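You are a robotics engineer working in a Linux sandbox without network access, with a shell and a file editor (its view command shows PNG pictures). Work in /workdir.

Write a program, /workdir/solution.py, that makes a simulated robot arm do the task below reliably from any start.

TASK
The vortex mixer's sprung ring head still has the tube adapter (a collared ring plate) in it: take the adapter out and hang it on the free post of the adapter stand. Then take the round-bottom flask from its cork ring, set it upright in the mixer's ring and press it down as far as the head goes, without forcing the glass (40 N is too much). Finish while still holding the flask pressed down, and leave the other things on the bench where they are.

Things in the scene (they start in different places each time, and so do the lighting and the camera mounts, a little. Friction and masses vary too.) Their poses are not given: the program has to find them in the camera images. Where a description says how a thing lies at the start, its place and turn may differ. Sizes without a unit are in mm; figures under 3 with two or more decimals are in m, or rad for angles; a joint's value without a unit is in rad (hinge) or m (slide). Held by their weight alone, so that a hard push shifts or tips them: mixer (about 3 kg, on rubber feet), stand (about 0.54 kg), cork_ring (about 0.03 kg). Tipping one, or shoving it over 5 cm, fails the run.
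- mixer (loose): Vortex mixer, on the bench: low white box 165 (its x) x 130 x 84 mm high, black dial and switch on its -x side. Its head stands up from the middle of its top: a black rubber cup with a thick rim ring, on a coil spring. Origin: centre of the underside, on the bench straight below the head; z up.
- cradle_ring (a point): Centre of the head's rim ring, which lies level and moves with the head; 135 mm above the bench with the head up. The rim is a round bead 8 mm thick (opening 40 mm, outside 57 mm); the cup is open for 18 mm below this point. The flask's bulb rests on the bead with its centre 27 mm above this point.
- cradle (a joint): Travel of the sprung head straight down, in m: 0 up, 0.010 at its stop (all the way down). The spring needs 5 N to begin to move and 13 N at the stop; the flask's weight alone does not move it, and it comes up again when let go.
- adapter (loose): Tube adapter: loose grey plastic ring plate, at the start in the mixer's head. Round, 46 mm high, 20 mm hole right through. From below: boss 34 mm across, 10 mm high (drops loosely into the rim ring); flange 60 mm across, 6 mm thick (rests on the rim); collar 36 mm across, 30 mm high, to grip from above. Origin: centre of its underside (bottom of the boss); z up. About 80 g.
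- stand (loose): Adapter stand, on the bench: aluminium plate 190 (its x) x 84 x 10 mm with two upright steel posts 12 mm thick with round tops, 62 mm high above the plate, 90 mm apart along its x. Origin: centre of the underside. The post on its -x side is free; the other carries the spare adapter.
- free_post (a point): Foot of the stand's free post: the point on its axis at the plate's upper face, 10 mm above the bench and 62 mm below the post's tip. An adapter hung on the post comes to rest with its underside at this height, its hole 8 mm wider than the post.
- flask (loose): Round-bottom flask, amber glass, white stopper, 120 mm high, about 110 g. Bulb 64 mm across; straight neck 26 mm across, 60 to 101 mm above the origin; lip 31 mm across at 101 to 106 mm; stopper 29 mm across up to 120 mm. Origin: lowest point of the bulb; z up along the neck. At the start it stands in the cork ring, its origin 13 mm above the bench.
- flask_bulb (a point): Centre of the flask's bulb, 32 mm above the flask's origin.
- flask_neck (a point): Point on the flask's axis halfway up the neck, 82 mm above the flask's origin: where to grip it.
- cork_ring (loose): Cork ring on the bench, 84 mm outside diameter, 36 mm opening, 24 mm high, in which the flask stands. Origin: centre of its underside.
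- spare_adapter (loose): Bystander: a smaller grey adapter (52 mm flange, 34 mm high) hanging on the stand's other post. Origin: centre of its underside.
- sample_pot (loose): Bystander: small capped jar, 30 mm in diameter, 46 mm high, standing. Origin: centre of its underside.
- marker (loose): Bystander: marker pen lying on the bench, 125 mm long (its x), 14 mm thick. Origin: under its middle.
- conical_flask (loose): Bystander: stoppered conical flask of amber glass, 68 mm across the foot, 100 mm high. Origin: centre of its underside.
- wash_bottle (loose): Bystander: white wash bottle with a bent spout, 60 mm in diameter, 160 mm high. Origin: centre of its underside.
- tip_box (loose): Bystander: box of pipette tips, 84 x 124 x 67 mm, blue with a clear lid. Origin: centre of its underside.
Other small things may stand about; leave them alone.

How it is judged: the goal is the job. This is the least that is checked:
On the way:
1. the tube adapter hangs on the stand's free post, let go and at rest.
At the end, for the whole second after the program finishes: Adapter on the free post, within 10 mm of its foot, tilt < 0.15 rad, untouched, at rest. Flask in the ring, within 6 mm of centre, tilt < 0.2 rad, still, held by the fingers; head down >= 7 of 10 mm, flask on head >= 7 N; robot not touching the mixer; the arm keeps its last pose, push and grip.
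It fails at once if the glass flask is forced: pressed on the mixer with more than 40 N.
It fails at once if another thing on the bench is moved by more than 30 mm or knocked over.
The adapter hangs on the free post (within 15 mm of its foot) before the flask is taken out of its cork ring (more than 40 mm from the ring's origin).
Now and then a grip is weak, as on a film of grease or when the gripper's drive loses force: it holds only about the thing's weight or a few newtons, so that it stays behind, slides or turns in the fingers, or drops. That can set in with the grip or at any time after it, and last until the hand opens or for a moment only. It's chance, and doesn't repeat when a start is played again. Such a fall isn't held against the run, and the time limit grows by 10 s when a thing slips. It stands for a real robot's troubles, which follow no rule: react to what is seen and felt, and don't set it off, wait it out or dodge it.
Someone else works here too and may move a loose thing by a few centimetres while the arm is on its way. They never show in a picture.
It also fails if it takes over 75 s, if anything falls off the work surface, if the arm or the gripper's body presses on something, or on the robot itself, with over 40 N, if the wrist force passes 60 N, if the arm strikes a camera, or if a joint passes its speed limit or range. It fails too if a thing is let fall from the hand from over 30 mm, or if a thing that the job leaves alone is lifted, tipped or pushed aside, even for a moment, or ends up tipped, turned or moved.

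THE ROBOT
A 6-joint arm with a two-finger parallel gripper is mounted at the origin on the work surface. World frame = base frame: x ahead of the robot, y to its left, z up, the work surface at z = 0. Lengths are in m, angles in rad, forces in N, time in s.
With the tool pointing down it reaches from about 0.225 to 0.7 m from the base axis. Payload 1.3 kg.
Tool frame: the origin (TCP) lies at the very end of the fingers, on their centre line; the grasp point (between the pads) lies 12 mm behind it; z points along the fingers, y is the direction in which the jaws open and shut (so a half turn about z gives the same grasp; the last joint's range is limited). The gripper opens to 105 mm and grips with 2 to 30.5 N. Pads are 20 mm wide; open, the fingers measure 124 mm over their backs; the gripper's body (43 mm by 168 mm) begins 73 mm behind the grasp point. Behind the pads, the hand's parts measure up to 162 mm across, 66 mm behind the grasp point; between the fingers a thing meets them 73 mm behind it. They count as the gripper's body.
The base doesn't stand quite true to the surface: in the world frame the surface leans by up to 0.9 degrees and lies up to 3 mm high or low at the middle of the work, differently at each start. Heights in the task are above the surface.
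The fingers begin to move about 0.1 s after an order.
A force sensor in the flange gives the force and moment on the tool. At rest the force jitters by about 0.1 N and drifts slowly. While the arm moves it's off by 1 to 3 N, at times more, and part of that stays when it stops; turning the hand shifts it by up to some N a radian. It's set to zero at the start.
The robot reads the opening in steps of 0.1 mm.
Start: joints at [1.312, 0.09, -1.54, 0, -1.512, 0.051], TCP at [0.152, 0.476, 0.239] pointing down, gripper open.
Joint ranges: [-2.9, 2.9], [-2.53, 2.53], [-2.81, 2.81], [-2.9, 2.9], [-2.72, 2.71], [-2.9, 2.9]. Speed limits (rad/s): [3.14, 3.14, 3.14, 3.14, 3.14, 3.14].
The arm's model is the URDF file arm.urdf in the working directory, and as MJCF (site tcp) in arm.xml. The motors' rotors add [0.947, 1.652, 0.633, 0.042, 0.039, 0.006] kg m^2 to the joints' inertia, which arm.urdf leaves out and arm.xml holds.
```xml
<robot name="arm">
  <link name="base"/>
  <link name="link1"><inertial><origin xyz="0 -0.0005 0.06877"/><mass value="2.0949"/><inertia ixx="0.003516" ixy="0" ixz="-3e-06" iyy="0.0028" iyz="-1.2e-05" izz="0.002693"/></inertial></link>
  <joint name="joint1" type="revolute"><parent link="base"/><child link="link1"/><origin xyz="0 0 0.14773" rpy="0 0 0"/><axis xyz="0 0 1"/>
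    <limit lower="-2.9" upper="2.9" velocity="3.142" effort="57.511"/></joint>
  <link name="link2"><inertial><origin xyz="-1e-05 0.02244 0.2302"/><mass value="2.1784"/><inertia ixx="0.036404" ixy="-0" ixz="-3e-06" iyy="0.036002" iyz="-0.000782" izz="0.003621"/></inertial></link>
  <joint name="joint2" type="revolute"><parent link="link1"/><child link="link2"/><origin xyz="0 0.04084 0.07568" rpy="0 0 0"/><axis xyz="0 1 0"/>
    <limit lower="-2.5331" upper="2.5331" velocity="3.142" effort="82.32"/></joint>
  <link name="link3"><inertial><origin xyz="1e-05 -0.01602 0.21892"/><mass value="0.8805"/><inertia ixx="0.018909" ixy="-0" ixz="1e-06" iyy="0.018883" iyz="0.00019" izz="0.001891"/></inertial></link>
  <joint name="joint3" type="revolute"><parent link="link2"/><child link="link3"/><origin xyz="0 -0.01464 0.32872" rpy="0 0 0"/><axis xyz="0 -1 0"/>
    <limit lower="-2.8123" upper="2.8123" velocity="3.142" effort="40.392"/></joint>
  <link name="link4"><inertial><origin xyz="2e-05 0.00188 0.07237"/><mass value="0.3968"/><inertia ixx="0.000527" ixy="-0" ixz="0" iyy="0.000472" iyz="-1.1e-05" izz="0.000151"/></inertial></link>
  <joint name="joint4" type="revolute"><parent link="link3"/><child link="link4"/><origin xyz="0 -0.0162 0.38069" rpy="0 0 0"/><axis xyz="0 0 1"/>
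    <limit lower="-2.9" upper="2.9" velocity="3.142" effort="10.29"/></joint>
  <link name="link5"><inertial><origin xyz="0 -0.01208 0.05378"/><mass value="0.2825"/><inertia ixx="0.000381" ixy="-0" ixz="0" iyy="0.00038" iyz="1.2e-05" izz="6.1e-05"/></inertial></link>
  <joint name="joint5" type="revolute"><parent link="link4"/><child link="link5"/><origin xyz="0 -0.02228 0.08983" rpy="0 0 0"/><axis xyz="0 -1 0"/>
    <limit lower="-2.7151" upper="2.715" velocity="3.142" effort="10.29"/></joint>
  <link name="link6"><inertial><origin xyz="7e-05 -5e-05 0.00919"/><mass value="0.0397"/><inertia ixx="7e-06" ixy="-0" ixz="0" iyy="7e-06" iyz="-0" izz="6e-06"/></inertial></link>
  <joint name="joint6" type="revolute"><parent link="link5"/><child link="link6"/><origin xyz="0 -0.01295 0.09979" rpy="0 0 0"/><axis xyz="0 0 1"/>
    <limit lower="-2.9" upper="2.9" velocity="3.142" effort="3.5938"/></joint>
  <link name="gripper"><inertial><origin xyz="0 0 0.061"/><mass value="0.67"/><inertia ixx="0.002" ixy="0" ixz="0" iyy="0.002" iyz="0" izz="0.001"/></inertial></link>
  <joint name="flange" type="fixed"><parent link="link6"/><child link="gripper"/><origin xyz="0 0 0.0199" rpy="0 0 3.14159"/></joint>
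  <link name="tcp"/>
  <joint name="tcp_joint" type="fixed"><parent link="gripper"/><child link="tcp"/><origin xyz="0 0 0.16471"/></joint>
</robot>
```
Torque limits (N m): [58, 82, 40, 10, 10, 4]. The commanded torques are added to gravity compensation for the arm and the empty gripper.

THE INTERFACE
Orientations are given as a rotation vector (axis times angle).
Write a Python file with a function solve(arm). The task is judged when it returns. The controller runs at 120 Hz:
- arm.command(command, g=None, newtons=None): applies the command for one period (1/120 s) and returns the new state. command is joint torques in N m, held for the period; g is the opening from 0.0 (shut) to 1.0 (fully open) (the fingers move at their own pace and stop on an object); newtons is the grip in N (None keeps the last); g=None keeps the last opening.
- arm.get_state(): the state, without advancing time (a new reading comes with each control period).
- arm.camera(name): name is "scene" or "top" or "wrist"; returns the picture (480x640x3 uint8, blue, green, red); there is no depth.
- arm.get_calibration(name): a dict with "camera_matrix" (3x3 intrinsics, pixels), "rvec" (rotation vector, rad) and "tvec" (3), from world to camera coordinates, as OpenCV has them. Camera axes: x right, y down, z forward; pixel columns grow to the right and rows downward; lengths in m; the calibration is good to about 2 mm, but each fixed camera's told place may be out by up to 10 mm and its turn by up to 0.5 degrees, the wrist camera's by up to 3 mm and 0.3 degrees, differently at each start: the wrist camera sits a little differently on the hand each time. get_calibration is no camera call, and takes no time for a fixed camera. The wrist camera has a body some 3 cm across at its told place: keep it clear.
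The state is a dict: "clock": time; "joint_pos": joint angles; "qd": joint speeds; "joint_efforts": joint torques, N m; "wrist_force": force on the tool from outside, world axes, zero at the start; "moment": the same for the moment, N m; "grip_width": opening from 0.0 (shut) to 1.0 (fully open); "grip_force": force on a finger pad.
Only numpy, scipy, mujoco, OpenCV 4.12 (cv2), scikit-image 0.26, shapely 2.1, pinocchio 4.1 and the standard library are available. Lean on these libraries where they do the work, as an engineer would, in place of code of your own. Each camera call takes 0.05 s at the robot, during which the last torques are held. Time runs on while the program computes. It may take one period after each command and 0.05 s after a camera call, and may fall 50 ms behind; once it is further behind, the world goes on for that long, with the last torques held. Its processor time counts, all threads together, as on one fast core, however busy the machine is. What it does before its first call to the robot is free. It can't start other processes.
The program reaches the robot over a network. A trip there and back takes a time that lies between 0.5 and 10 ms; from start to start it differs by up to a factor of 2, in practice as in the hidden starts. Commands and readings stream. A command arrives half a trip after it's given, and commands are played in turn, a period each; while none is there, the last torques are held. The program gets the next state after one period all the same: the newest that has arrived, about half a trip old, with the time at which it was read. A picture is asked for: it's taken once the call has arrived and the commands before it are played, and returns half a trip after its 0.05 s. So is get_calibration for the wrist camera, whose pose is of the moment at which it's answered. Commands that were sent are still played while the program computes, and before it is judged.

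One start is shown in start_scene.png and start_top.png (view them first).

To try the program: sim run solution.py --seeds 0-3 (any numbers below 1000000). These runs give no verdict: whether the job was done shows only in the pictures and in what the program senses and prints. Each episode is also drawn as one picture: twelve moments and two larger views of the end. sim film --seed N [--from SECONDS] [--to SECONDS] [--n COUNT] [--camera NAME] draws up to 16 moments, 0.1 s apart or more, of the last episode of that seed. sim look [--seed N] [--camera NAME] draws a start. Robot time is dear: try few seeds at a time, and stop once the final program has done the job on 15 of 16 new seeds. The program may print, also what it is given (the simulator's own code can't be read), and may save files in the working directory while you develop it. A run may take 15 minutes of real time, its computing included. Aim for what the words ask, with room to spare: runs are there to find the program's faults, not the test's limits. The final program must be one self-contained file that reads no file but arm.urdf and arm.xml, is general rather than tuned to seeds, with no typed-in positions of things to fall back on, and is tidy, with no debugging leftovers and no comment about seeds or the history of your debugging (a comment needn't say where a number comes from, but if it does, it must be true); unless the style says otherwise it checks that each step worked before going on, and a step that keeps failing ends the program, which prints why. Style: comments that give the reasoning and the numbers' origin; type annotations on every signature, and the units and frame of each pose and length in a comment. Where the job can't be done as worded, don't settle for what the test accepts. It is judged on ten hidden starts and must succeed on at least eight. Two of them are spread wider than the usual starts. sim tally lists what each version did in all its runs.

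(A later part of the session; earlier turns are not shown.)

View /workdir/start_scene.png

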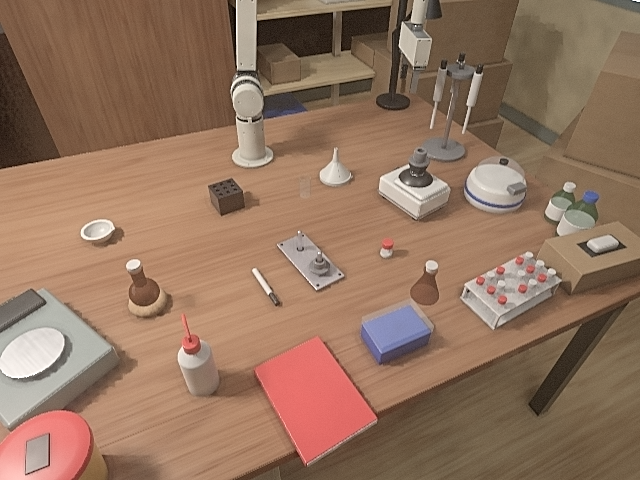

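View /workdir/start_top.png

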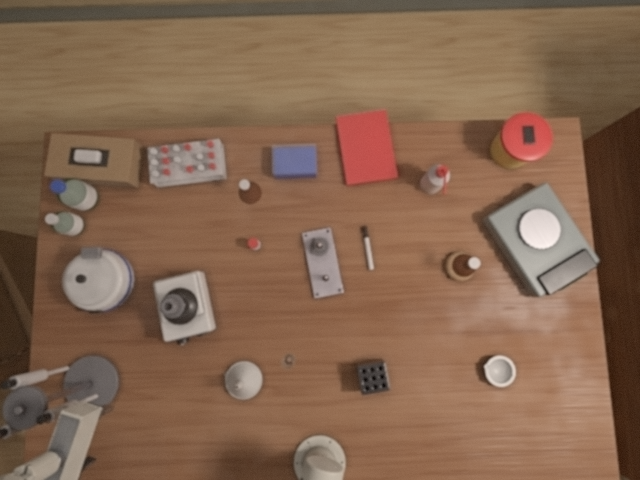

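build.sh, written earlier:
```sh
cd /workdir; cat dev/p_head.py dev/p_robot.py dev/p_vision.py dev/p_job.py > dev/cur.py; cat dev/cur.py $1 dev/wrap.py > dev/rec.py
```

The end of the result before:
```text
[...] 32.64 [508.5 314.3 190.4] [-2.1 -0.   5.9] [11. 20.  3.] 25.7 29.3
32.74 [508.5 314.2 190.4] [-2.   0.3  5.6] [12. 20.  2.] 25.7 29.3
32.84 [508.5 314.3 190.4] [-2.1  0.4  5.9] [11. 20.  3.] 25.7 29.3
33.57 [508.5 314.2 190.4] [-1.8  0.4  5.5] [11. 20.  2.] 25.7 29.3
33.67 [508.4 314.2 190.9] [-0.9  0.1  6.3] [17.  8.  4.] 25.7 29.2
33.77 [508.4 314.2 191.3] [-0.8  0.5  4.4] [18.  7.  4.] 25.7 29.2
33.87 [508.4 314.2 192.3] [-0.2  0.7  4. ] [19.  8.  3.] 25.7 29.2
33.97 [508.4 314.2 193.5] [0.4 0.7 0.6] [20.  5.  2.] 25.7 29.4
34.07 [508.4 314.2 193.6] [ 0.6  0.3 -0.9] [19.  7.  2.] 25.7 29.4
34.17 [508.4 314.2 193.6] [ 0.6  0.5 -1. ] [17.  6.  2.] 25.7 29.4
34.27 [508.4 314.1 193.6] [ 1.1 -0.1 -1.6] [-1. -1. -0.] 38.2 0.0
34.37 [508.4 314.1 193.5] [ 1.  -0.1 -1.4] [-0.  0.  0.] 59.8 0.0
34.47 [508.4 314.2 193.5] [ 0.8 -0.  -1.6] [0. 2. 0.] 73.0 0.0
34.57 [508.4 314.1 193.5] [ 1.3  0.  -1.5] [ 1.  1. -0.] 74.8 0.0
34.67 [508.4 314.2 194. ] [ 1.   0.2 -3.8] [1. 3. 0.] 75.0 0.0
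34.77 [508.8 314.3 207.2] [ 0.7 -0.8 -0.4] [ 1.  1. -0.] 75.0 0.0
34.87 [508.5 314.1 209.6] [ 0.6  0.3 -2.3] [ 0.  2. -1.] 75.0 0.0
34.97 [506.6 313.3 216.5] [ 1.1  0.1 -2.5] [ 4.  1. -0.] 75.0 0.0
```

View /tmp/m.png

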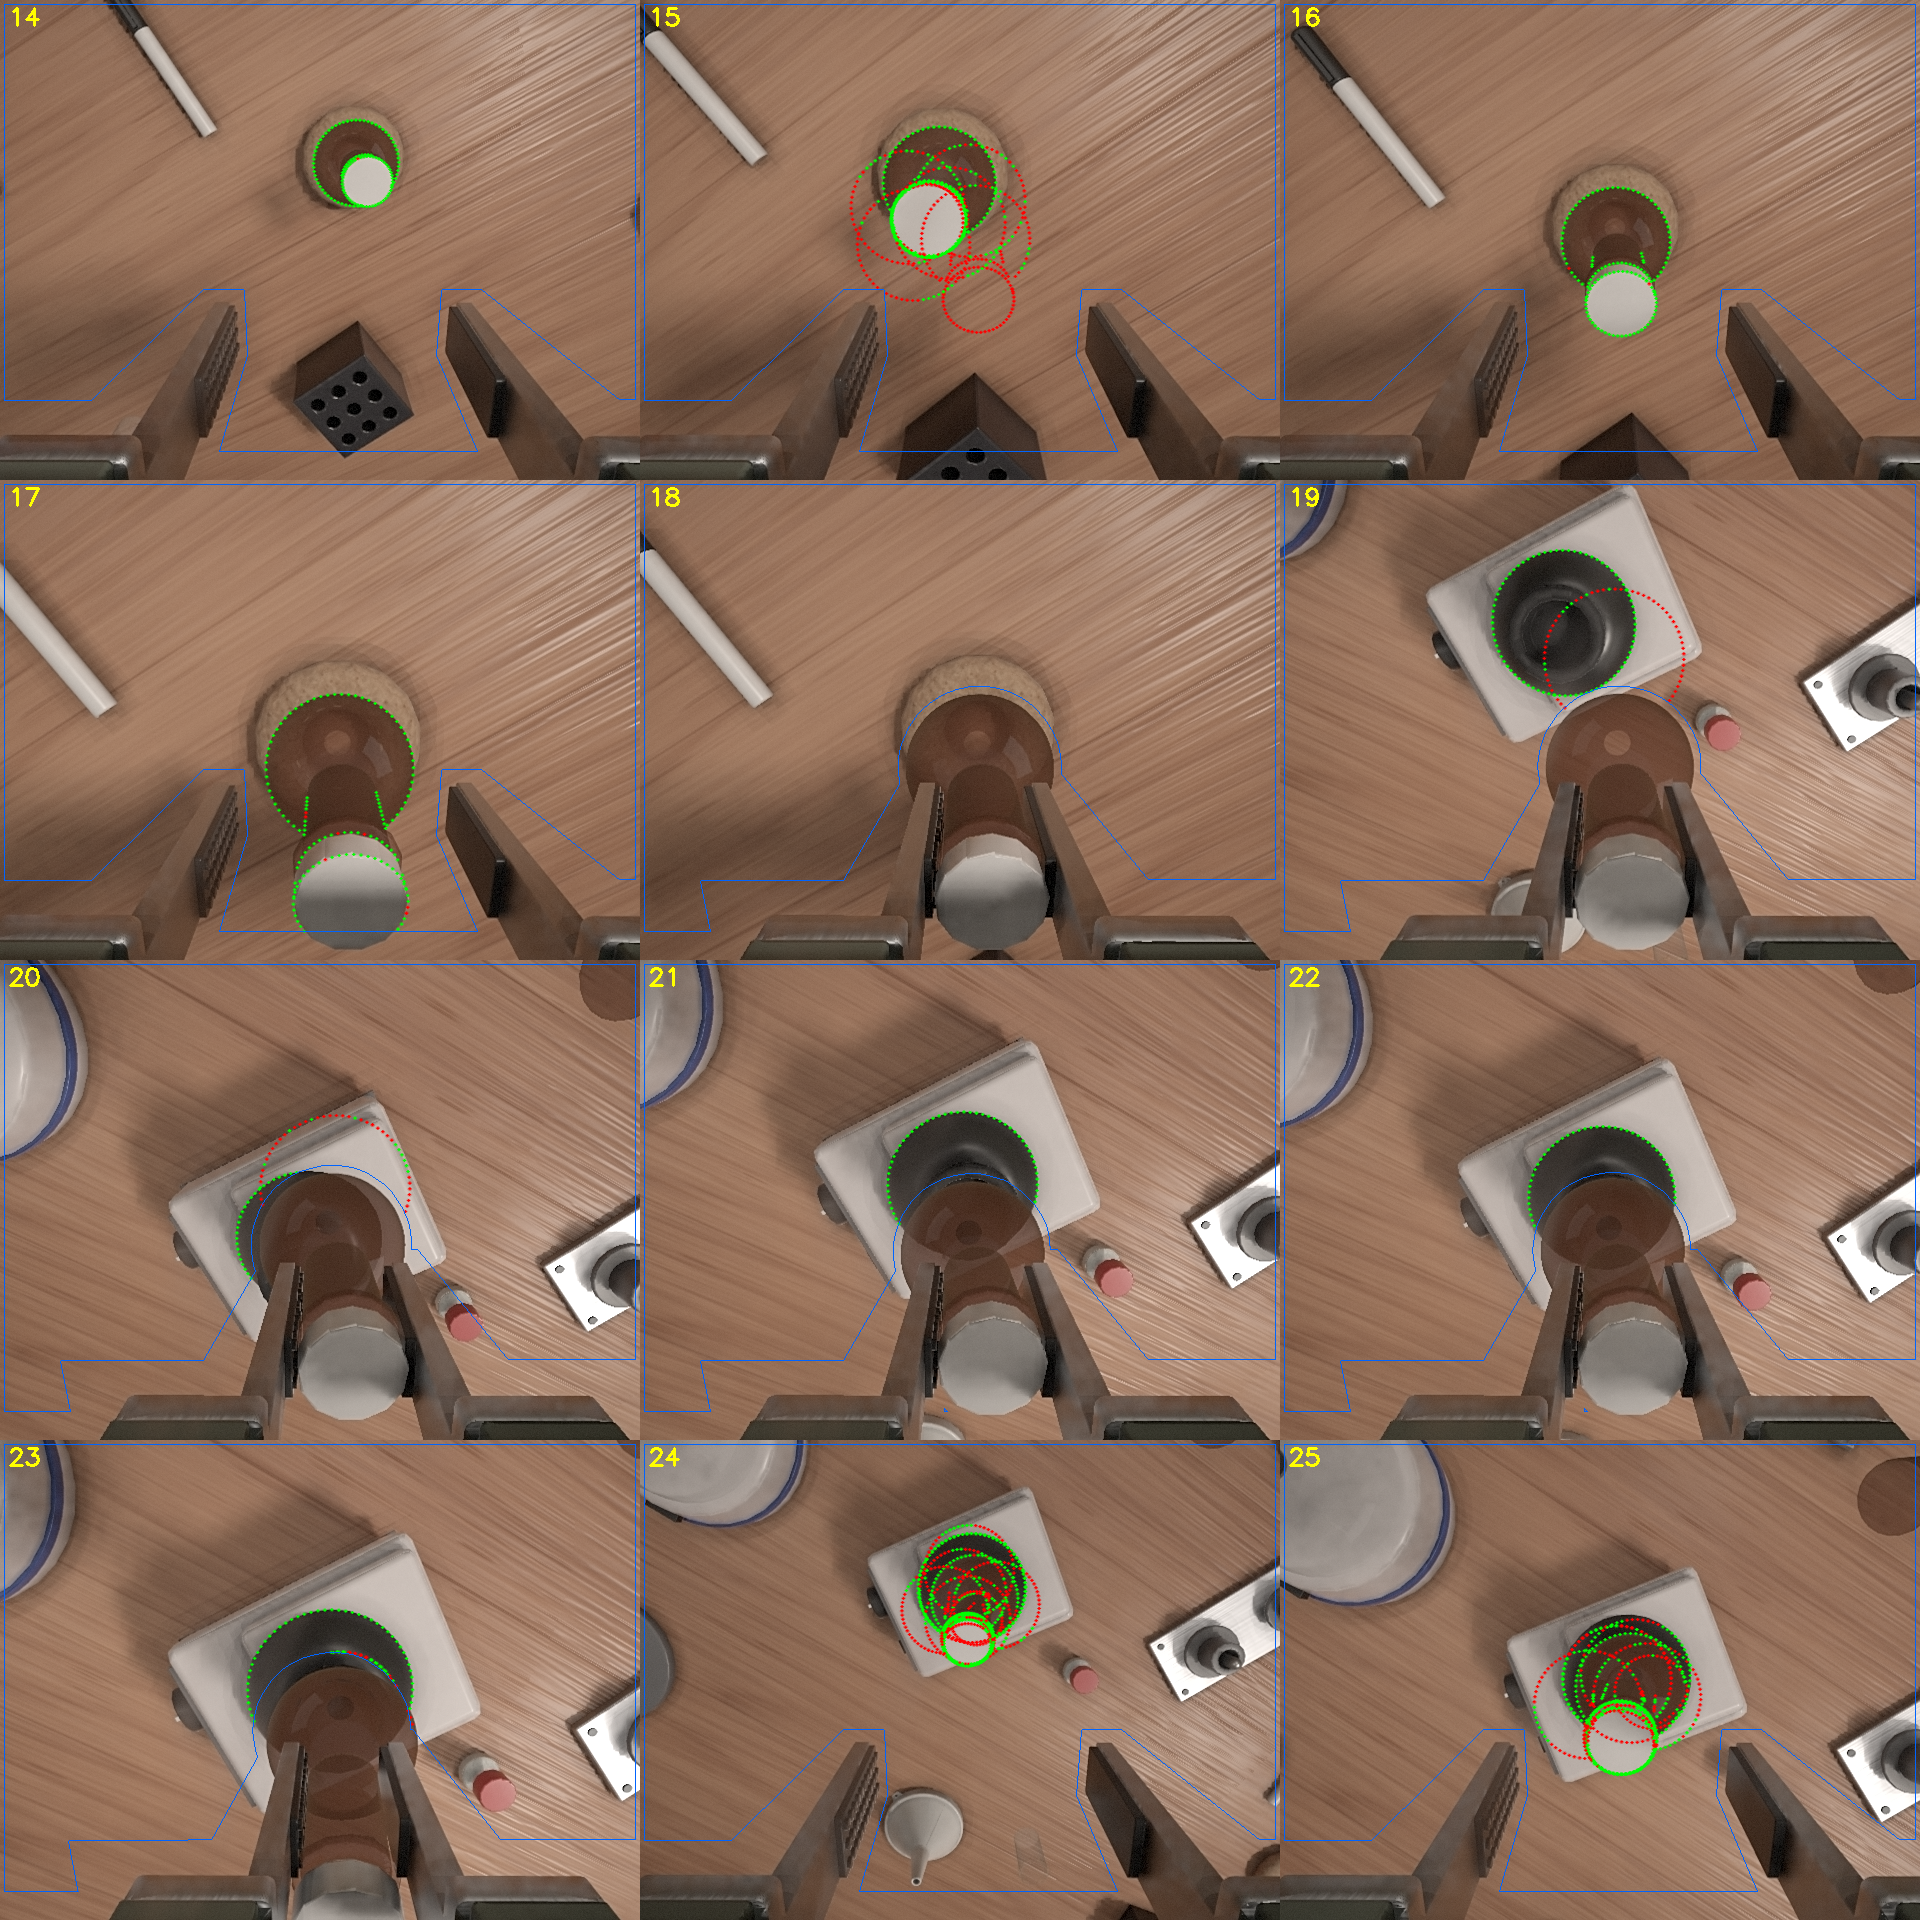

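```bash
cd /workdir && python dev/show.py data/r225668539.pkl 1 0 | awk '$1>=23 && $1<=28'; cat > /tmp/t.py <<'E'
import sys,pickle,glob; sys.path.insert(0,'dev')
from show import *
np.set_printoptions(precision=2)
for fn in sorted(glob.glob('data/r2*.pkl')):
    try: R=pickle.load(open(fn,'rb'))
    except Exception: continue
    best={}
    for f in R['fits']:
        if f['shape']=='FLASK' and f['v'][-1]<len(R['views']) and f['support']>best.get(f['v'][-1],{'support':.7})['support']: best[f['v'][-1]]=f
    if '668539' in fn:
        for i in (24,25): best[i]=[f for f in R['fits'] if f['shape']=='FLASK' and f['v'][-1]==i][0]
    out=[]
    for i,f in best.items():
        v=getview(R,i); v.mount=Pose(*f['mount']); p=Pose(*f['pose'])
        if not .11<p.p[2]<.14: continue
        w=[np.median(v.sample(v.warmth,p.to_parent(circle(z,r,AMBER).points)))/v.wood_warmth for z,r,_ in FLASK.tints]
        out.append('%d:s%.2f st%.2f b%.2f'%(i,f['support'],*w))
    print(fn[-10:],out)
E
python /tmp/t.py
```

```text
23 t=32.9 FLASK sup 0.00 [505.1 309.9 119.7] d [-0.5 -4.7  4.4] axis [24.3 10.8] tool [-7.8 -0.7 70.4] 
23 t=32.9 FLASK sup 0.00 [489.2 306.4  80.7] d [-1.9 -1.3  0.6] axis [112.3  46.3] tool [-25.   -6.8 108.6] 
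23 t=32.9 FLASK sup 0.00 [508.  306.8  87.1] d [0.3 0.5 1.4] axis [-19.7  60.4] tool [ -8.    2.  103.2] 
23 t=32.9 FLASK sup 0.00 [507.4 303.5  68.8] d [ 1.  -0.5 -4.9] axis [-63.5  45.2] tool [-10.9   3.9 121.5] 
23 t=32.9 FLASK sup 0.00 [504.4 303.8  84.2] d [-1.9 -0.6  4.4] axis [ 1.4 77.1] tool [-12.8   2.8 106. ] 
23 t=32.9 FLASK sup 0.00 [489.1 306.1  79.5] d [0.2 0.3 5.4] axis [109.1  46.1] tool [-25.2  -6.6 109.8] 
23 t=32.9 MIXER sup 1.00 [507.4 312.3   1. ] d [-0.2 -0.1 -0.6] axis [0. 0.] tool [ -9.4  -6.7 189. ] 
24 t=35.7 MIXER sup 0.85 [507.5 312.4   0.3] d [ 0.2  0.1 -0.7] axis [0. 0.] tool [ 40.2  -0.1 350.4] 
24 t=35.7 MIXER sup 0.85 [507.5 312.4   0.3] d [ 0.2  1.2 -0.7] axis [0. 0.] tool [ 40.2  -0.1 350.4] 
24 t=35.7 FLASK sup 0.00 [508.  311.5 131.3] d [ 0.4 -0.9  1. ] axis [-18.9   1.3] tool [ 40.1   1.  219.3] 
24 t=35.7 FLASK sup 0.71 [511.7 325.7 130.7] d [-4.9  2.6 -0.6] axis [-170.1 -146.5] tool [ 50.7  -9.2 220. ] 
24 t=35.7 FLASK sup 0.00 [519.5 290.2 129.3] d [ 2.9 -2.5 -2. ] axis [-240.7  153.3] tool [ 38.8  25.2 221.4] 
24 t=35.7 FLASK sup 0.66 [491.5 307.4 129.2] d [-0.3 -0.5 -1.1] axis [11.5 14.4] tool [ 23.9  -4.2 221.5] 
24 t=35.7 FLASK sup 0.54 [534.  331.9 137. ] d [-4.7 -3.9  2.8] axis [-364.3 -201.4] tool [ 72.9  -2.7 213.6] 
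24 t=35.7 FLASK sup 0.00 [487.5 332.6 130.1] d [-4.4 -5.7 -1.2] axis [  39.5 -205.2] tool [ 33.7 -27.7 220.6] 
25 t=37.0 FLASK sup 0.71 [512.5 325.4 130.1] d [ 0.7 -0.3 -0.6] axis [-177.6 -143.6] tool [  1.    0.7 140.6] 
25 t=37.0 FLASK sup 0.71 [512.5 325.4 130.1] d [ 0.7 -0.3 -0.6] axis [-177.6 -143.6] tool [  1.    0.7 140.6] 
25 t=37.0 FLASK sup 0.00 [514.1 297.2 126.8] d [ 2.4 -0.9 -3.7] axis [-195.8   95.5] tool [-13.2  25.4 140. ] 
25 t=37.0 FLASK sup 0.00 [504.3 312.5 131.5] d [-2.4 -0.3  1.6] axis [ 90.  -23.8] tool [-12.2   7.1 136.1] 
25 t=37.0 FLASK sup 0.60 [524.7 315.5 132.1] d [-9.8  4.3 -0.1] axis [-286.1  -56.4] tool [  6.3  15.7 139.3] 
25 t=37.0 FLASK sup 0.00 [482.8 334.  130.3] d [-4.3 -6.4 -0.8] axis [  79.2 -215.8] tool [-18.9 -22.6 136.7] 
26 t=39.0 FLASK sup 0.50 [513.8 323.8 129.4] d [ 1.3 -1.6 -0.7] axis [-199.  -133.4] tool [ 0.5  2.3 70.9] 
26 t=39.0 FLASK sup 0.00 [515.7 321.1 134.9] d [-0.7 -1.7  5.6] axis [48.3  8. ] tool [ 1.8  5.4 65.4] 
26 t=39.0 FLASK sup 0.00 [500.  307.6 131.8] d [ 2.5 -0.5  1.3] axis [218.8 124.8] tool [-18.8   8.3  63.8] 
26 t=39.0 FLASK sup 0.54 [511.8 298.1 128.7] d [ 0.6  2.  -1.3] axis [-182.2   85.4] tool [-14.8  22.8  67.5] 
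26 t=39.0 FLASK sup 0.48 [526.3 327.4 133.8] d [-4.7 -7.1  1. ] axis [-305.2 -162.5] tool [13.7  5.9 69.2] 
26 t=39.0 FLASK sup 0.58 [510.  322.9 128.4] d [-1.2 -1.1 -1.7] axis [-166.3 -126.2] tool [-3.3  1.  71.1] 
28 t=42.6 MIXER sup 0.83 [507.6 312.4   0.3] d [ 0.  -0.  -0.1] axis [0. 0.] tool [ 39.7   0.2 350.1] 
28 t=42.6 MIXER sup 0.83 [507.6 312.4   0.3] d [ 0.   1.1 -0.1] axis [0. 0.] tool [ 39.7   0.2 350.1] 
28 t=42.6 FLASK sup 0.00 [508.1 311.6 131. ] d [ 0.5 -0.9  0.7] axis [-22.5   1.8] tool [ 39.8   1.2 219.3] 
28 t=42.6 FLASK sup 0.71 [511.5 325.5 130.1] d [-5.2  2.4 -1.2] axis [-168.5 -144.9] tool [ 50.   -8.8 220.2] 
28 t=42.6 FLASK sup 0.00 [512.8 297.3 126.4] d [-3.9  4.5 -4.8] axis [-184.5   92.8] tool [ 36.3  15.9 223.9] 
28 t=42.6 FLASK sup 0.62 [494.8 307.1 129. ] d [ 2.9 -0.8 -1.2] axis [-17.5  16.4] tool [ 26.1  -2.  221.3] 
28 t=42.6 FLASK sup 0.00 [482.5 336.5 133.7] d [-9.3 -1.8  2.4] axis [  85.6 -234.6] tool [ 31.1 -33.4 216.7] 
28 t=42.6 FLASK sup 0.00 [532.8 332.8 137.5] d [-6.  -3.   3.4] axis [-352.6 -208.6] tool [ 72.   -3.9 212.8] 
094904.pkl ['18:s0.92 st0.23 b1.29']
697764.pkl ['18:s0.82 st0.35 b1.44']
700223.pkl ['18:s0.78 st0.26 b1.37']
700408.pkl []
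724229.pkl ['21:s0.85 st0.23 b1.35']
948040.pkl ['18:s0.93 st0.36 b1.92']
949453.pkl ['18:s0.94 st0.32 b1.54']
949980.pkl ['18:s0.95 st0.24 b1.42']
959044.pkl ['18:s0.91 st0.22 b1.57']
059178.pkl ['18:s0.88 st0.35 b1.32']
070787.pkl ['19:s0.89 st0.25 b1.48']
289510.pkl []
353235.pkl []
693315.pkl []
750371.pkl ['29:s0.80 st0.30 b1.34', '30:s0.91 st0.22 b1.42', '31:s0.91 st0.23 b1.39', '32:s0.93 st0.27 b1.34', '34:s0.92 st0.26 b1.33']
951538.pkl ['20:s0.72 st0.28 b0.30', '29:s0.93 st0.35 b1.89']
962631.pkl ['23:s0.79 st0.31 b0.49', '24:s0.93 st0.29 b0.99', '25:s0.91 st0.31 b1.13', '26:s0.85 st0.32 b1.30', '28:s0.76 st0.35 b1.33']
964680.pkl ['27:s0.91 st0.23 b1.57']
851726.pkl ['18:s0.78 st0.57 b1.43', '19:s0.82 st0.21 b1.66', '20:s0.94 st0.21 b1.62', '21:s0.81 st0.25 b1.61', '23:s0.77 st0.35 b1.63']
033864.pkl ['19:s0.95 st0.42 b1.15', '20:s0.92 st0.23 b0.81', '21:s0.90 st0.26 b0.98', '22:s0.87 st0.40 b1.17', '24:s0.85 st0.37 b1.18']
236597.pkl ['27:s0.87 st0.23 b1.47']
469987.pkl ['25:s0.95 st0.23 b1.09']
533765.pkl ['32:s0.88 st0.29 b1.25']
764546.pkl ['25:s0.79 st0.23 b1.24']
771965.pkl ['25:s0.86 st0.31 b1.40']
023534.pkl ['26:s0.90 st0.36 b1.82']
077631.pkl ['27:s0.86 st0.25 b1.61', '28:s0.96 st0.24 b1.55', '29:s0.84 st0.24 b1.44', '31:s0.97 st0.24 b1.44']
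369787.pkl ['18:s0.90 st0.21 b1.35']
545487.pkl ['22:s0.98 st0.24 b1.41']
593549.pkl ['22:s0.88 st0.29 b1.37', '23:s0.91 st0.22 b1.44', '24:s0.94 st0.22 b1.42', '25:s0.93 st0.23 b1.42', '27:s0.91 st0.23 b1.42']
668539.pkl ['24:s0.00 st0.88 b1.15', '25:s0.71 st0.18 b1.01', '28:s0.71 st0.18 b0.70', '32:s0.71 st0.18 b0.73', '33:s0.71 st0.18 b1.05', '36:s0.71 st0.18 b0.71']
```

```bash
cd /workdir && cat > /tmp/t2.py <<'E'
import sys,pickle,glob; sys.path.insert(0,'dev')
from show import *
R=pickle.load(open('data/r225668539.pkl','rb')); ims=[];ims2=[]
for i,box in ((23,(180,170)),(24,(180,20)),(25,(200,110)),(26,(180,170))):
    v=getview(R,i); F=[f for f in R['fits'] if f['shape']=='FLASK' and f['v'][-1]==i]; f=max(F,key=lambda f:f['support']); v.clear=f['clear']
    c=lambda im: cv2.resize(im[box[1]:box[1]+300,box[0]:box[0]+300],None,fx=1.6,fy=1.6)
    ims.append(c(cv2.convertScaleAbs(v.image,alpha=1.5))); ims2.append(c(draw(v,FLASK,Pose(*f['pose']))))
sheet(ims+ims2,w=4)
E
python /tmp/t2.py
```

View /tmp/m.png

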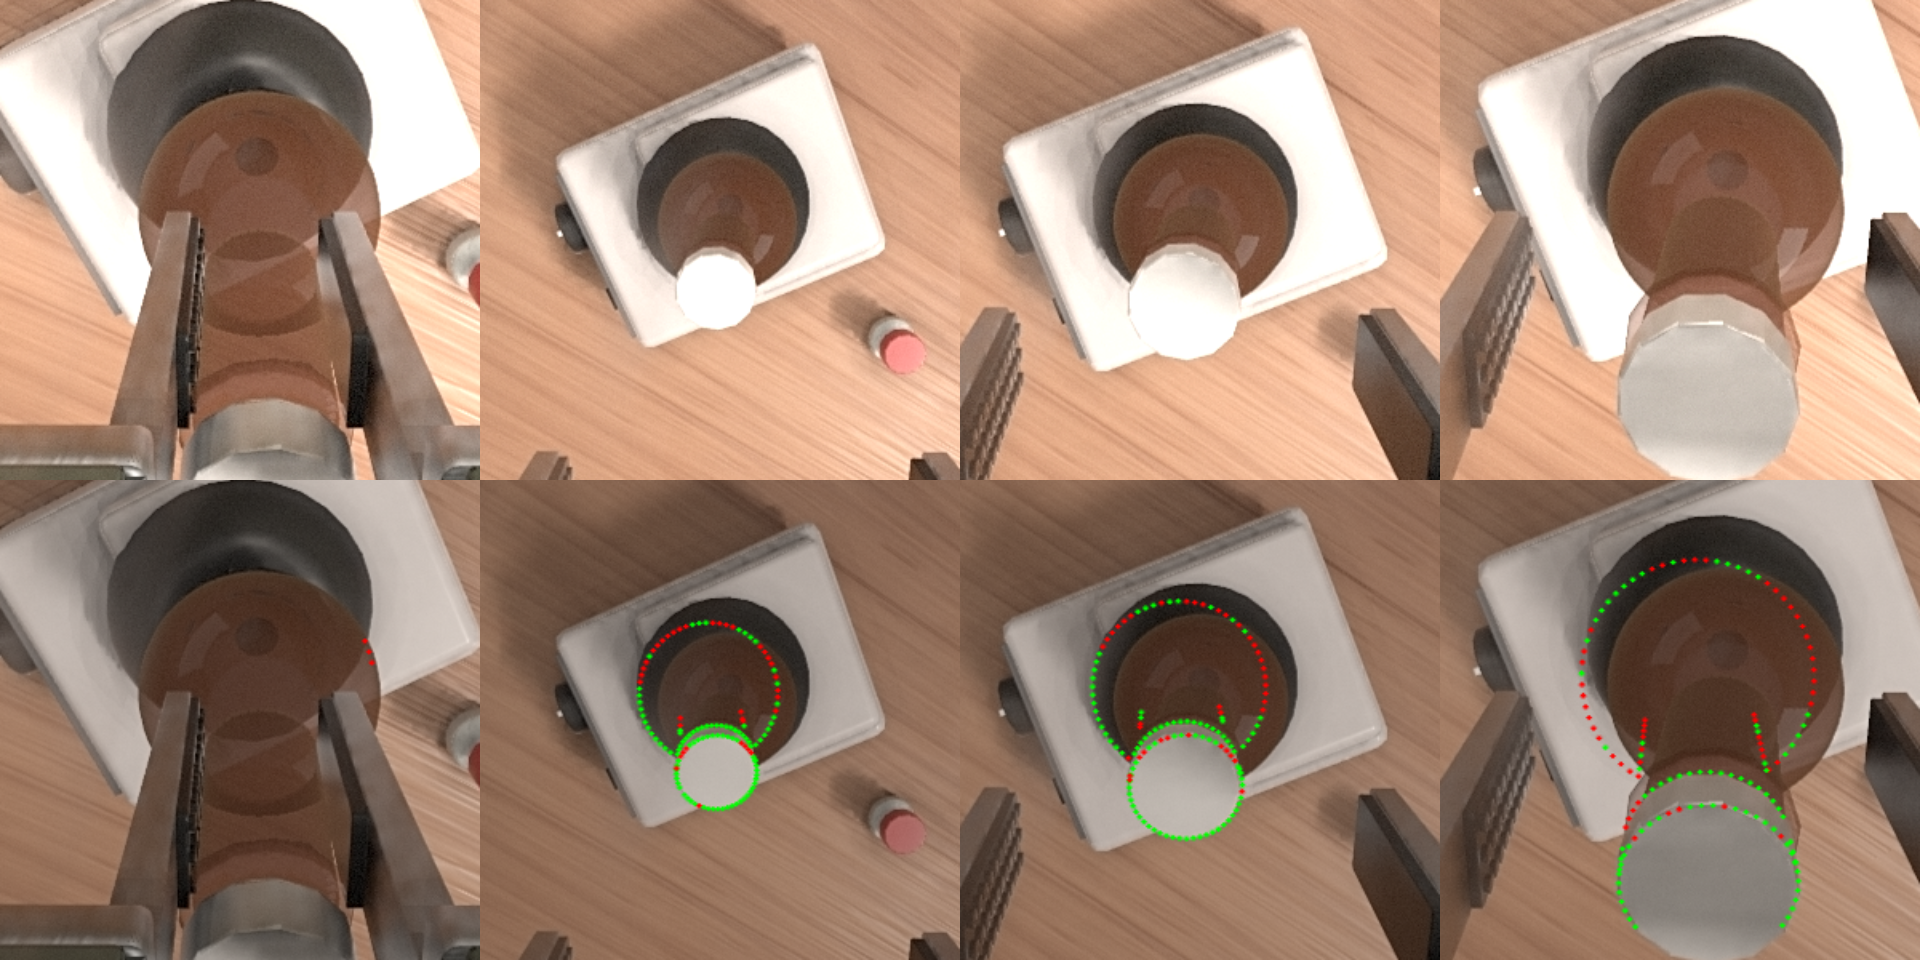

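```bash
cd /workdir && cp dev/cur.py /tmp/old_cur.py && PYTHONPATH=dev python - <<'E'
from ed import *
sub(V,'''        warmth = views[-1].sample(views[-1].warmth, pose.to_parent(circle(z, radius, AMBER).points))
        close &= (np.median(warmth) > 0.65 * views[-1].wood_warmth) == warm
''','''        ring = pose.to_parent(circle(z, radius, AMBER).points)
        ring = ring[view.is_clear(view.project(ring))]
        if len(ring):
            close &= (np.median(view.sample(view.warmth, ring)) > 0.65 * view.wood_warmth) == warm
''')
sub(V,'''    pose, mount = poses(x)
    depth = views[-1].camera.to_local(pose.along(0.04))[2]
    close = np.abs(misses(x, matches)) < max(1.5, 0.0006 * views[-1].matrix[0, 0] / depth)
''','''    (pose, mount), view = poses(x), views[-1]
    depth = view.camera.to_local(pose.along(0.04))[2]
    close = np.abs(misses(x, matches)) < max(1.5, 0.0006 * view.matrix[0, 0] / depth)
''')
sub(J,'''                for pose in self.leaning(upright(point + (height - self.pivot) * UP), tilt)]
''','''                for pose in self.leaning(upright(point + (height - self.pivot) * UP), tilt)]

    def search(self, view: View, guesses: Sequence[Pose], span: float, doubt: Array) -> Fit:
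        """As the function `search`, for guesses whose leans are coarse. With the lean wrong
        only the top fits, so a second round keeps the top and swings the rest in fine steps."""
        found = search(view, self.shape, guesses, span, doubt)
        if found.support > 0.9:
            return found
        steps = np.arange(-0.2, 0.21, 0.05)          # rad: each moves the flask's bulb by 4 mm
        swings = [found.pose.swung(np.array([x, y, 0.0]), found.pose.along(self.height))
                  for x in steps for y in steps if np.hypot(x, y) < 0.21]
        return max(found, search(view, self.shape, swings, 0.003, doubt),
                   key=lambda each: each.merit)
''')
import re
s=open(J).read(); print(s.count("search(view, item.shape, ")); open(J,'w').write(s.replace("search(view, item.shape, ","item.search(view, "))
E
sh dev/build.sh; cat > dev/bench.py <<'E'
import sys,pickle,glob,time,importlib; sys.path[:0]=['dev','/tmp']
import numpy as np
M=importlib.import_module(sys.argv[1]); rg=np.random.default_rng(0)
import cv2; cv2.setNumThreads(1)
res={}
for fn in sorted(glob.glob('data/r2*.pkl'))[-13:]:
    try: R=pickle.load(open(fn,'rb'))
    except Exception: continue
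    best={}
    for f in R['fits']:
        i=f['v'][-1]
        if f['shape'] in('FLASK','ADAPTER') and i<len(R['views']) and f['support']>best.get(i,{'support':.8})['support']: best[i]=f
    if '668539' in fn:
        for i in (24,25,26): best[i]=dict(shape='FLASK',pose=None)
    for i,f in best.items():
        im,K,c,m,t,g=R['views'][i]; v=M.View(im,K,M.Pose(*c),M.Pose(*m)); v.mask_hand(g*.105)
        item=M.ROUND_FLASK if f['shape']=='FLASK' else M.TUBE_ADAPTER
        j=M.Job.__new__(M.Job); j.stand=M.upright(np.array([9,9,0.])); j.expected={}; j.check_held=lambda:None
        if f['pose'] is None:
            p=j.measure_loose(v,item,M.upright(np.array([.5075,.3124,.1303])),.02) if sys.argv[1]=='cur' else None
            if p: print(i,p.along(.032),p.R[:2,2])
            continue
        T=M.Pose(*f['pose']); held=g<.5
        if T.tilt>.3: continue
        t0=time.process_time()
        if held:
            G=T.swung(v.carrier.R@[rg.uniform(-.1,.1),rg.uniform(-.25,.25),0],T.along(item.height-.01)).shifted(M.UP*rg.uniform(-.012,.03))
            j.in_hand=v.carrier.inverse()@G; j.measure_held(v,item); P=v.carrier@j.in_hand
        else:
            G=T.swung(rg.uniform(.03,.3)*M.heading(rg.uniform(0,6.3)),T.along(item.pivot)).shifted(np.r_[rg.normal(0,.002,2),0])
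            try: P=j.measure_loose(v,item,G,.02)
            except M.Setback: P=None
        e=max(np.linalg.norm(P.along(z)-T.along(z)) for z in (item.pivot,item.height)) if P else np.nan
        res.setdefault((item.name,held),[]).append((e,time.process_time()-t0,P is not None and np.allclose(P.p,G.p)))
for k,r in res.items():
    r=np.array(r); print(k,len(r),'ok',(r[:,0]<.004).sum(),'lost',np.isnan(r[:,0]).sum(),'kept',int(r[:,2].sum()),'wrong',np.sort(r[(r[:,0]>=.004)&(r[:,2]==0),0]*1e3).round(),'t %.2f max %.2f'%(r[:,1].mean(),r[:,1].max()))
E
export OMP_NUM_THREADS=1; python dev/bench.py old_cur > /tmp/o1 & python dev/bench.py cur >/tmp/o2; wait; cat /tmp/o1; echo; cat /tmp/o2
```

```text
4
('adapter', np.False_) 56 ok 56 lost 0 kept 0 wrong [] t 0.50 max 1.19
('adapter', np.True_) 53 ok 50 lost 0 kept 0 wrong [ 6. 12. 13.] t 0.71 max 1.17
('flask', np.False_) 70 ok 41 lost 12 kept 0 wrong [ 5.  6.  6.  6.  6.  7.  8.  8.  8.  8. 10. 10. 10. 12. 13. 13. 17.] t 0.64 max 1.08
('flask', np.True_) 60 ok 34 lost 0 kept 9 wrong [ 4.  4.  5.  5.  5.  5.  5.  5.  5.  6.  7. 10. 12. 17. 18. 18. 28.] t 0.96 max 1.31

24 [0.50717415 0.31154038 0.16016632] [-0.18289933 -0.03468834]
25 [0.50721132 0.31178392 0.16076969] [-0.18033238 -0.0370946 ]
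26 [0.50692095 0.311534   0.16190504] [-0.1867032  -0.03533504]
('adapter', np.False_) 56 ok 56 lost 0 kept 0 wrong [] t 0.73 max 2.03
('adapter', np.True_) 53 ok 50 lost 0 kept 0 wrong [ 6. 12. 13.] t 1.05 max 2.05
('flask', np.False_) 70 ok 62 lost 1 kept 0 wrong [ 6. 26. 42. 45. 58. 63. 65.] t 0.94 max 1.87
('flask', np.True_) 60 ok 49 lost 0 kept 5 wrong [ 5.  7.  8.  9. 17. 28.] t 1.35 max 2.05
```

```bash
cd /workdir && python - <<'E'
s=open('dev/bench.py').read()
s=s.replace("        if T.tilt>.3: continue\n","        if T.tilt>.3 or (len(sys.argv)>2 and item.name!=sys.argv[2]): continue\n")
s=s.replace("        res.setdefault(","""        if not e<.005:
            im=S.draw(v,item.shape,P) if P else v.image.copy(); cv2.putText(im,'%s %d %.0f T%.2f G%.2f'%(fn[-10:-4],i,e*1e3,T.tilt,G.tilt),(5,25),0,.8,(0,255,255),2); bad.append(im)
        res.setdefault(""").replace("res={}","res={}; bad=[]; import show as S")
s+="S.sheet(bad[:16] or [im],w=4)\n"
open('dev/bench.py','w').write(s)
E
python dev/bench.py cur flask
```

View /tmp/m.png

```text
24 [0.5 0.3 0.2] [-0.2 -0. ]
25 [0.5 0.3 0.2] [-0.2 -0. ]
26 [0.5 0.3 0.2] [-0.2 -0. ]
('flask', np.False_) 70 ok 61 lost 1 kept 0 wrong [ 7. 36. 41. 41. 42. 45. 50. 56.] t 0.91 max 1.84
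('flask', np.True_) 60 ok 44 lost 0 kept 6 wrong [ 5.  5.  5.  5.  5.  6.  8.  8.  8. 17.] t 1.36 max 2.17
```

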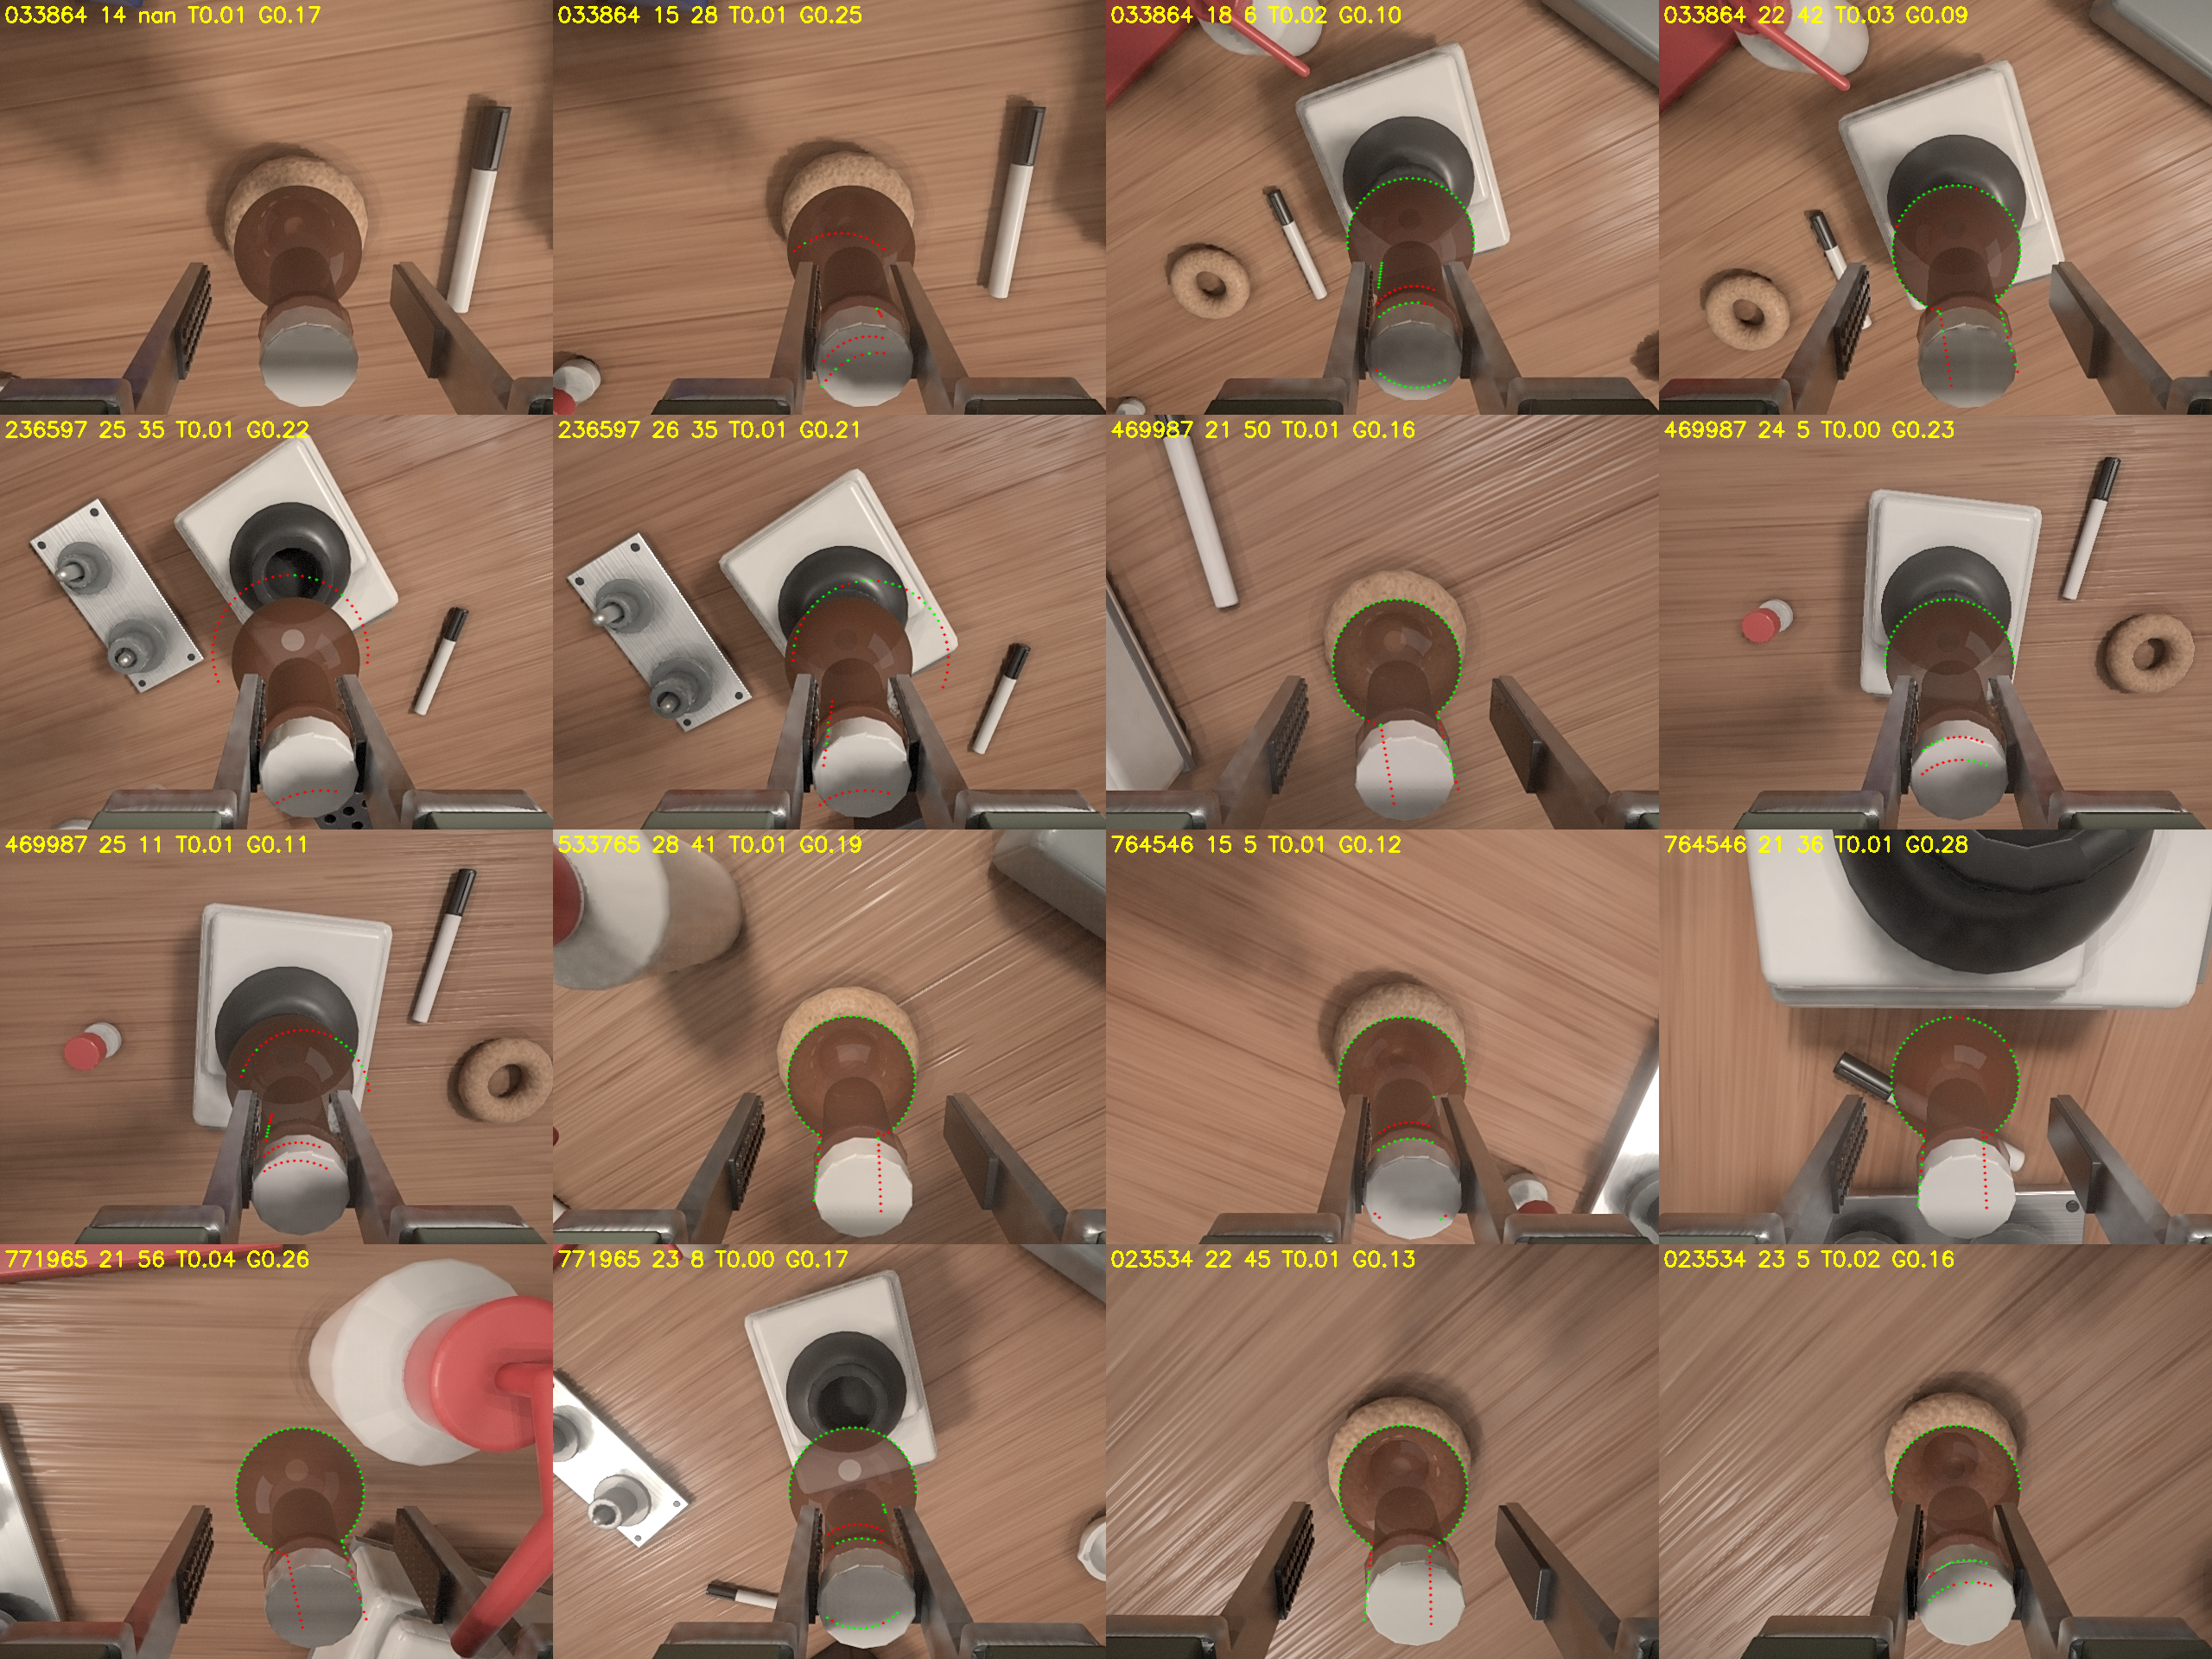

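```bash
cd /workdir && PYTHONPATH=dev python - <<'E'
from ed import *
sub(V,'''        ring = pose.to_parent(circle(z, radius, AMBER).points)
        ring = ring[view.is_clear(view.project(ring))]
        if len(ring):
            close &= (np.median(view.sample(view.warmth, ring)) > 0.65 * view.wood_warmth) == warm
''','''        ring = pose.to_parent(circle(z, radius, AMBER).points)
        close &= (np.median(view.sample(view.warmth, ring)) > 0.65 * view.wood_warmth) == warm
        close &= view.is_clear(view.project(ring)).any()
''')
between(J,"    def search(self, view","\n\n# The fingertips stop",'''    def search(self, view: View, guesses: Sequence[Pose], span: float, doubt: Array) -> Fit:
        """As the function `search`, for guesses whose leans are coarse. With the lean wrong
        only one end fits, so a second round keeps either end and swings the other finely."""
        found = search(view, self.shape, guesses, span, doubt)
        if found.support > self.shape.trust + 0.2:
            return found
        step = 0.004 / (self.height - self.pivot)        # rad that move the far end by 4 mm
        turns = [step * np.array([x, y, 0.0]) for x in range(-4, 5) for y in range(-4, 5)]
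        swings = [found.pose.swung(turn, found.pose.along(z)) for z in (self.pivot, self.height)
                  for turn in turns if np.linalg.norm(turn) < 0.2]
        return max(found, search(view, self.shape, swings, 0.002, doubt),
                   key=lambda each: each.merit)
''')
E
sh dev/build.sh; export OMP_NUM_THREADS=1; python dev/bench.py cur adapter > /tmp/o1 & python dev/bench.py cur flask; wait; cat /tmp/o1; nproc
```

```text
24 [0.5 0.3 0.2] [-0.2 -0. ]
25 [0.5 0.3 0.2] [-0.2 -0. ]
26 [0.5 0.3 0.2] [-0.2 -0. ]
('flask', np.False_) 70 ok 70 lost 0 kept 0 wrong [] t 0.94 max 1.99
('flask', np.True_) 60 ok 50 lost 0 kept 4 wrong [ 5.  5.  5.  9. 10. 17.] t 1.37 max 2.48
24 [0.5 0.3 0.2] [-0.2 -0. ]
25 [0.5 0.3 0.2] [-0.2 -0. ]
26 [0.5 0.3 0.2] [-0.2 -0. ]
('adapter', np.False_) 56 ok 56 lost 0 kept 0 wrong [] t 0.47 max 1.85
('adapter', np.True_) 53 ok 51 lost 0 kept 0 wrong [10. 13.] t 0.81 max 1.77
1
```

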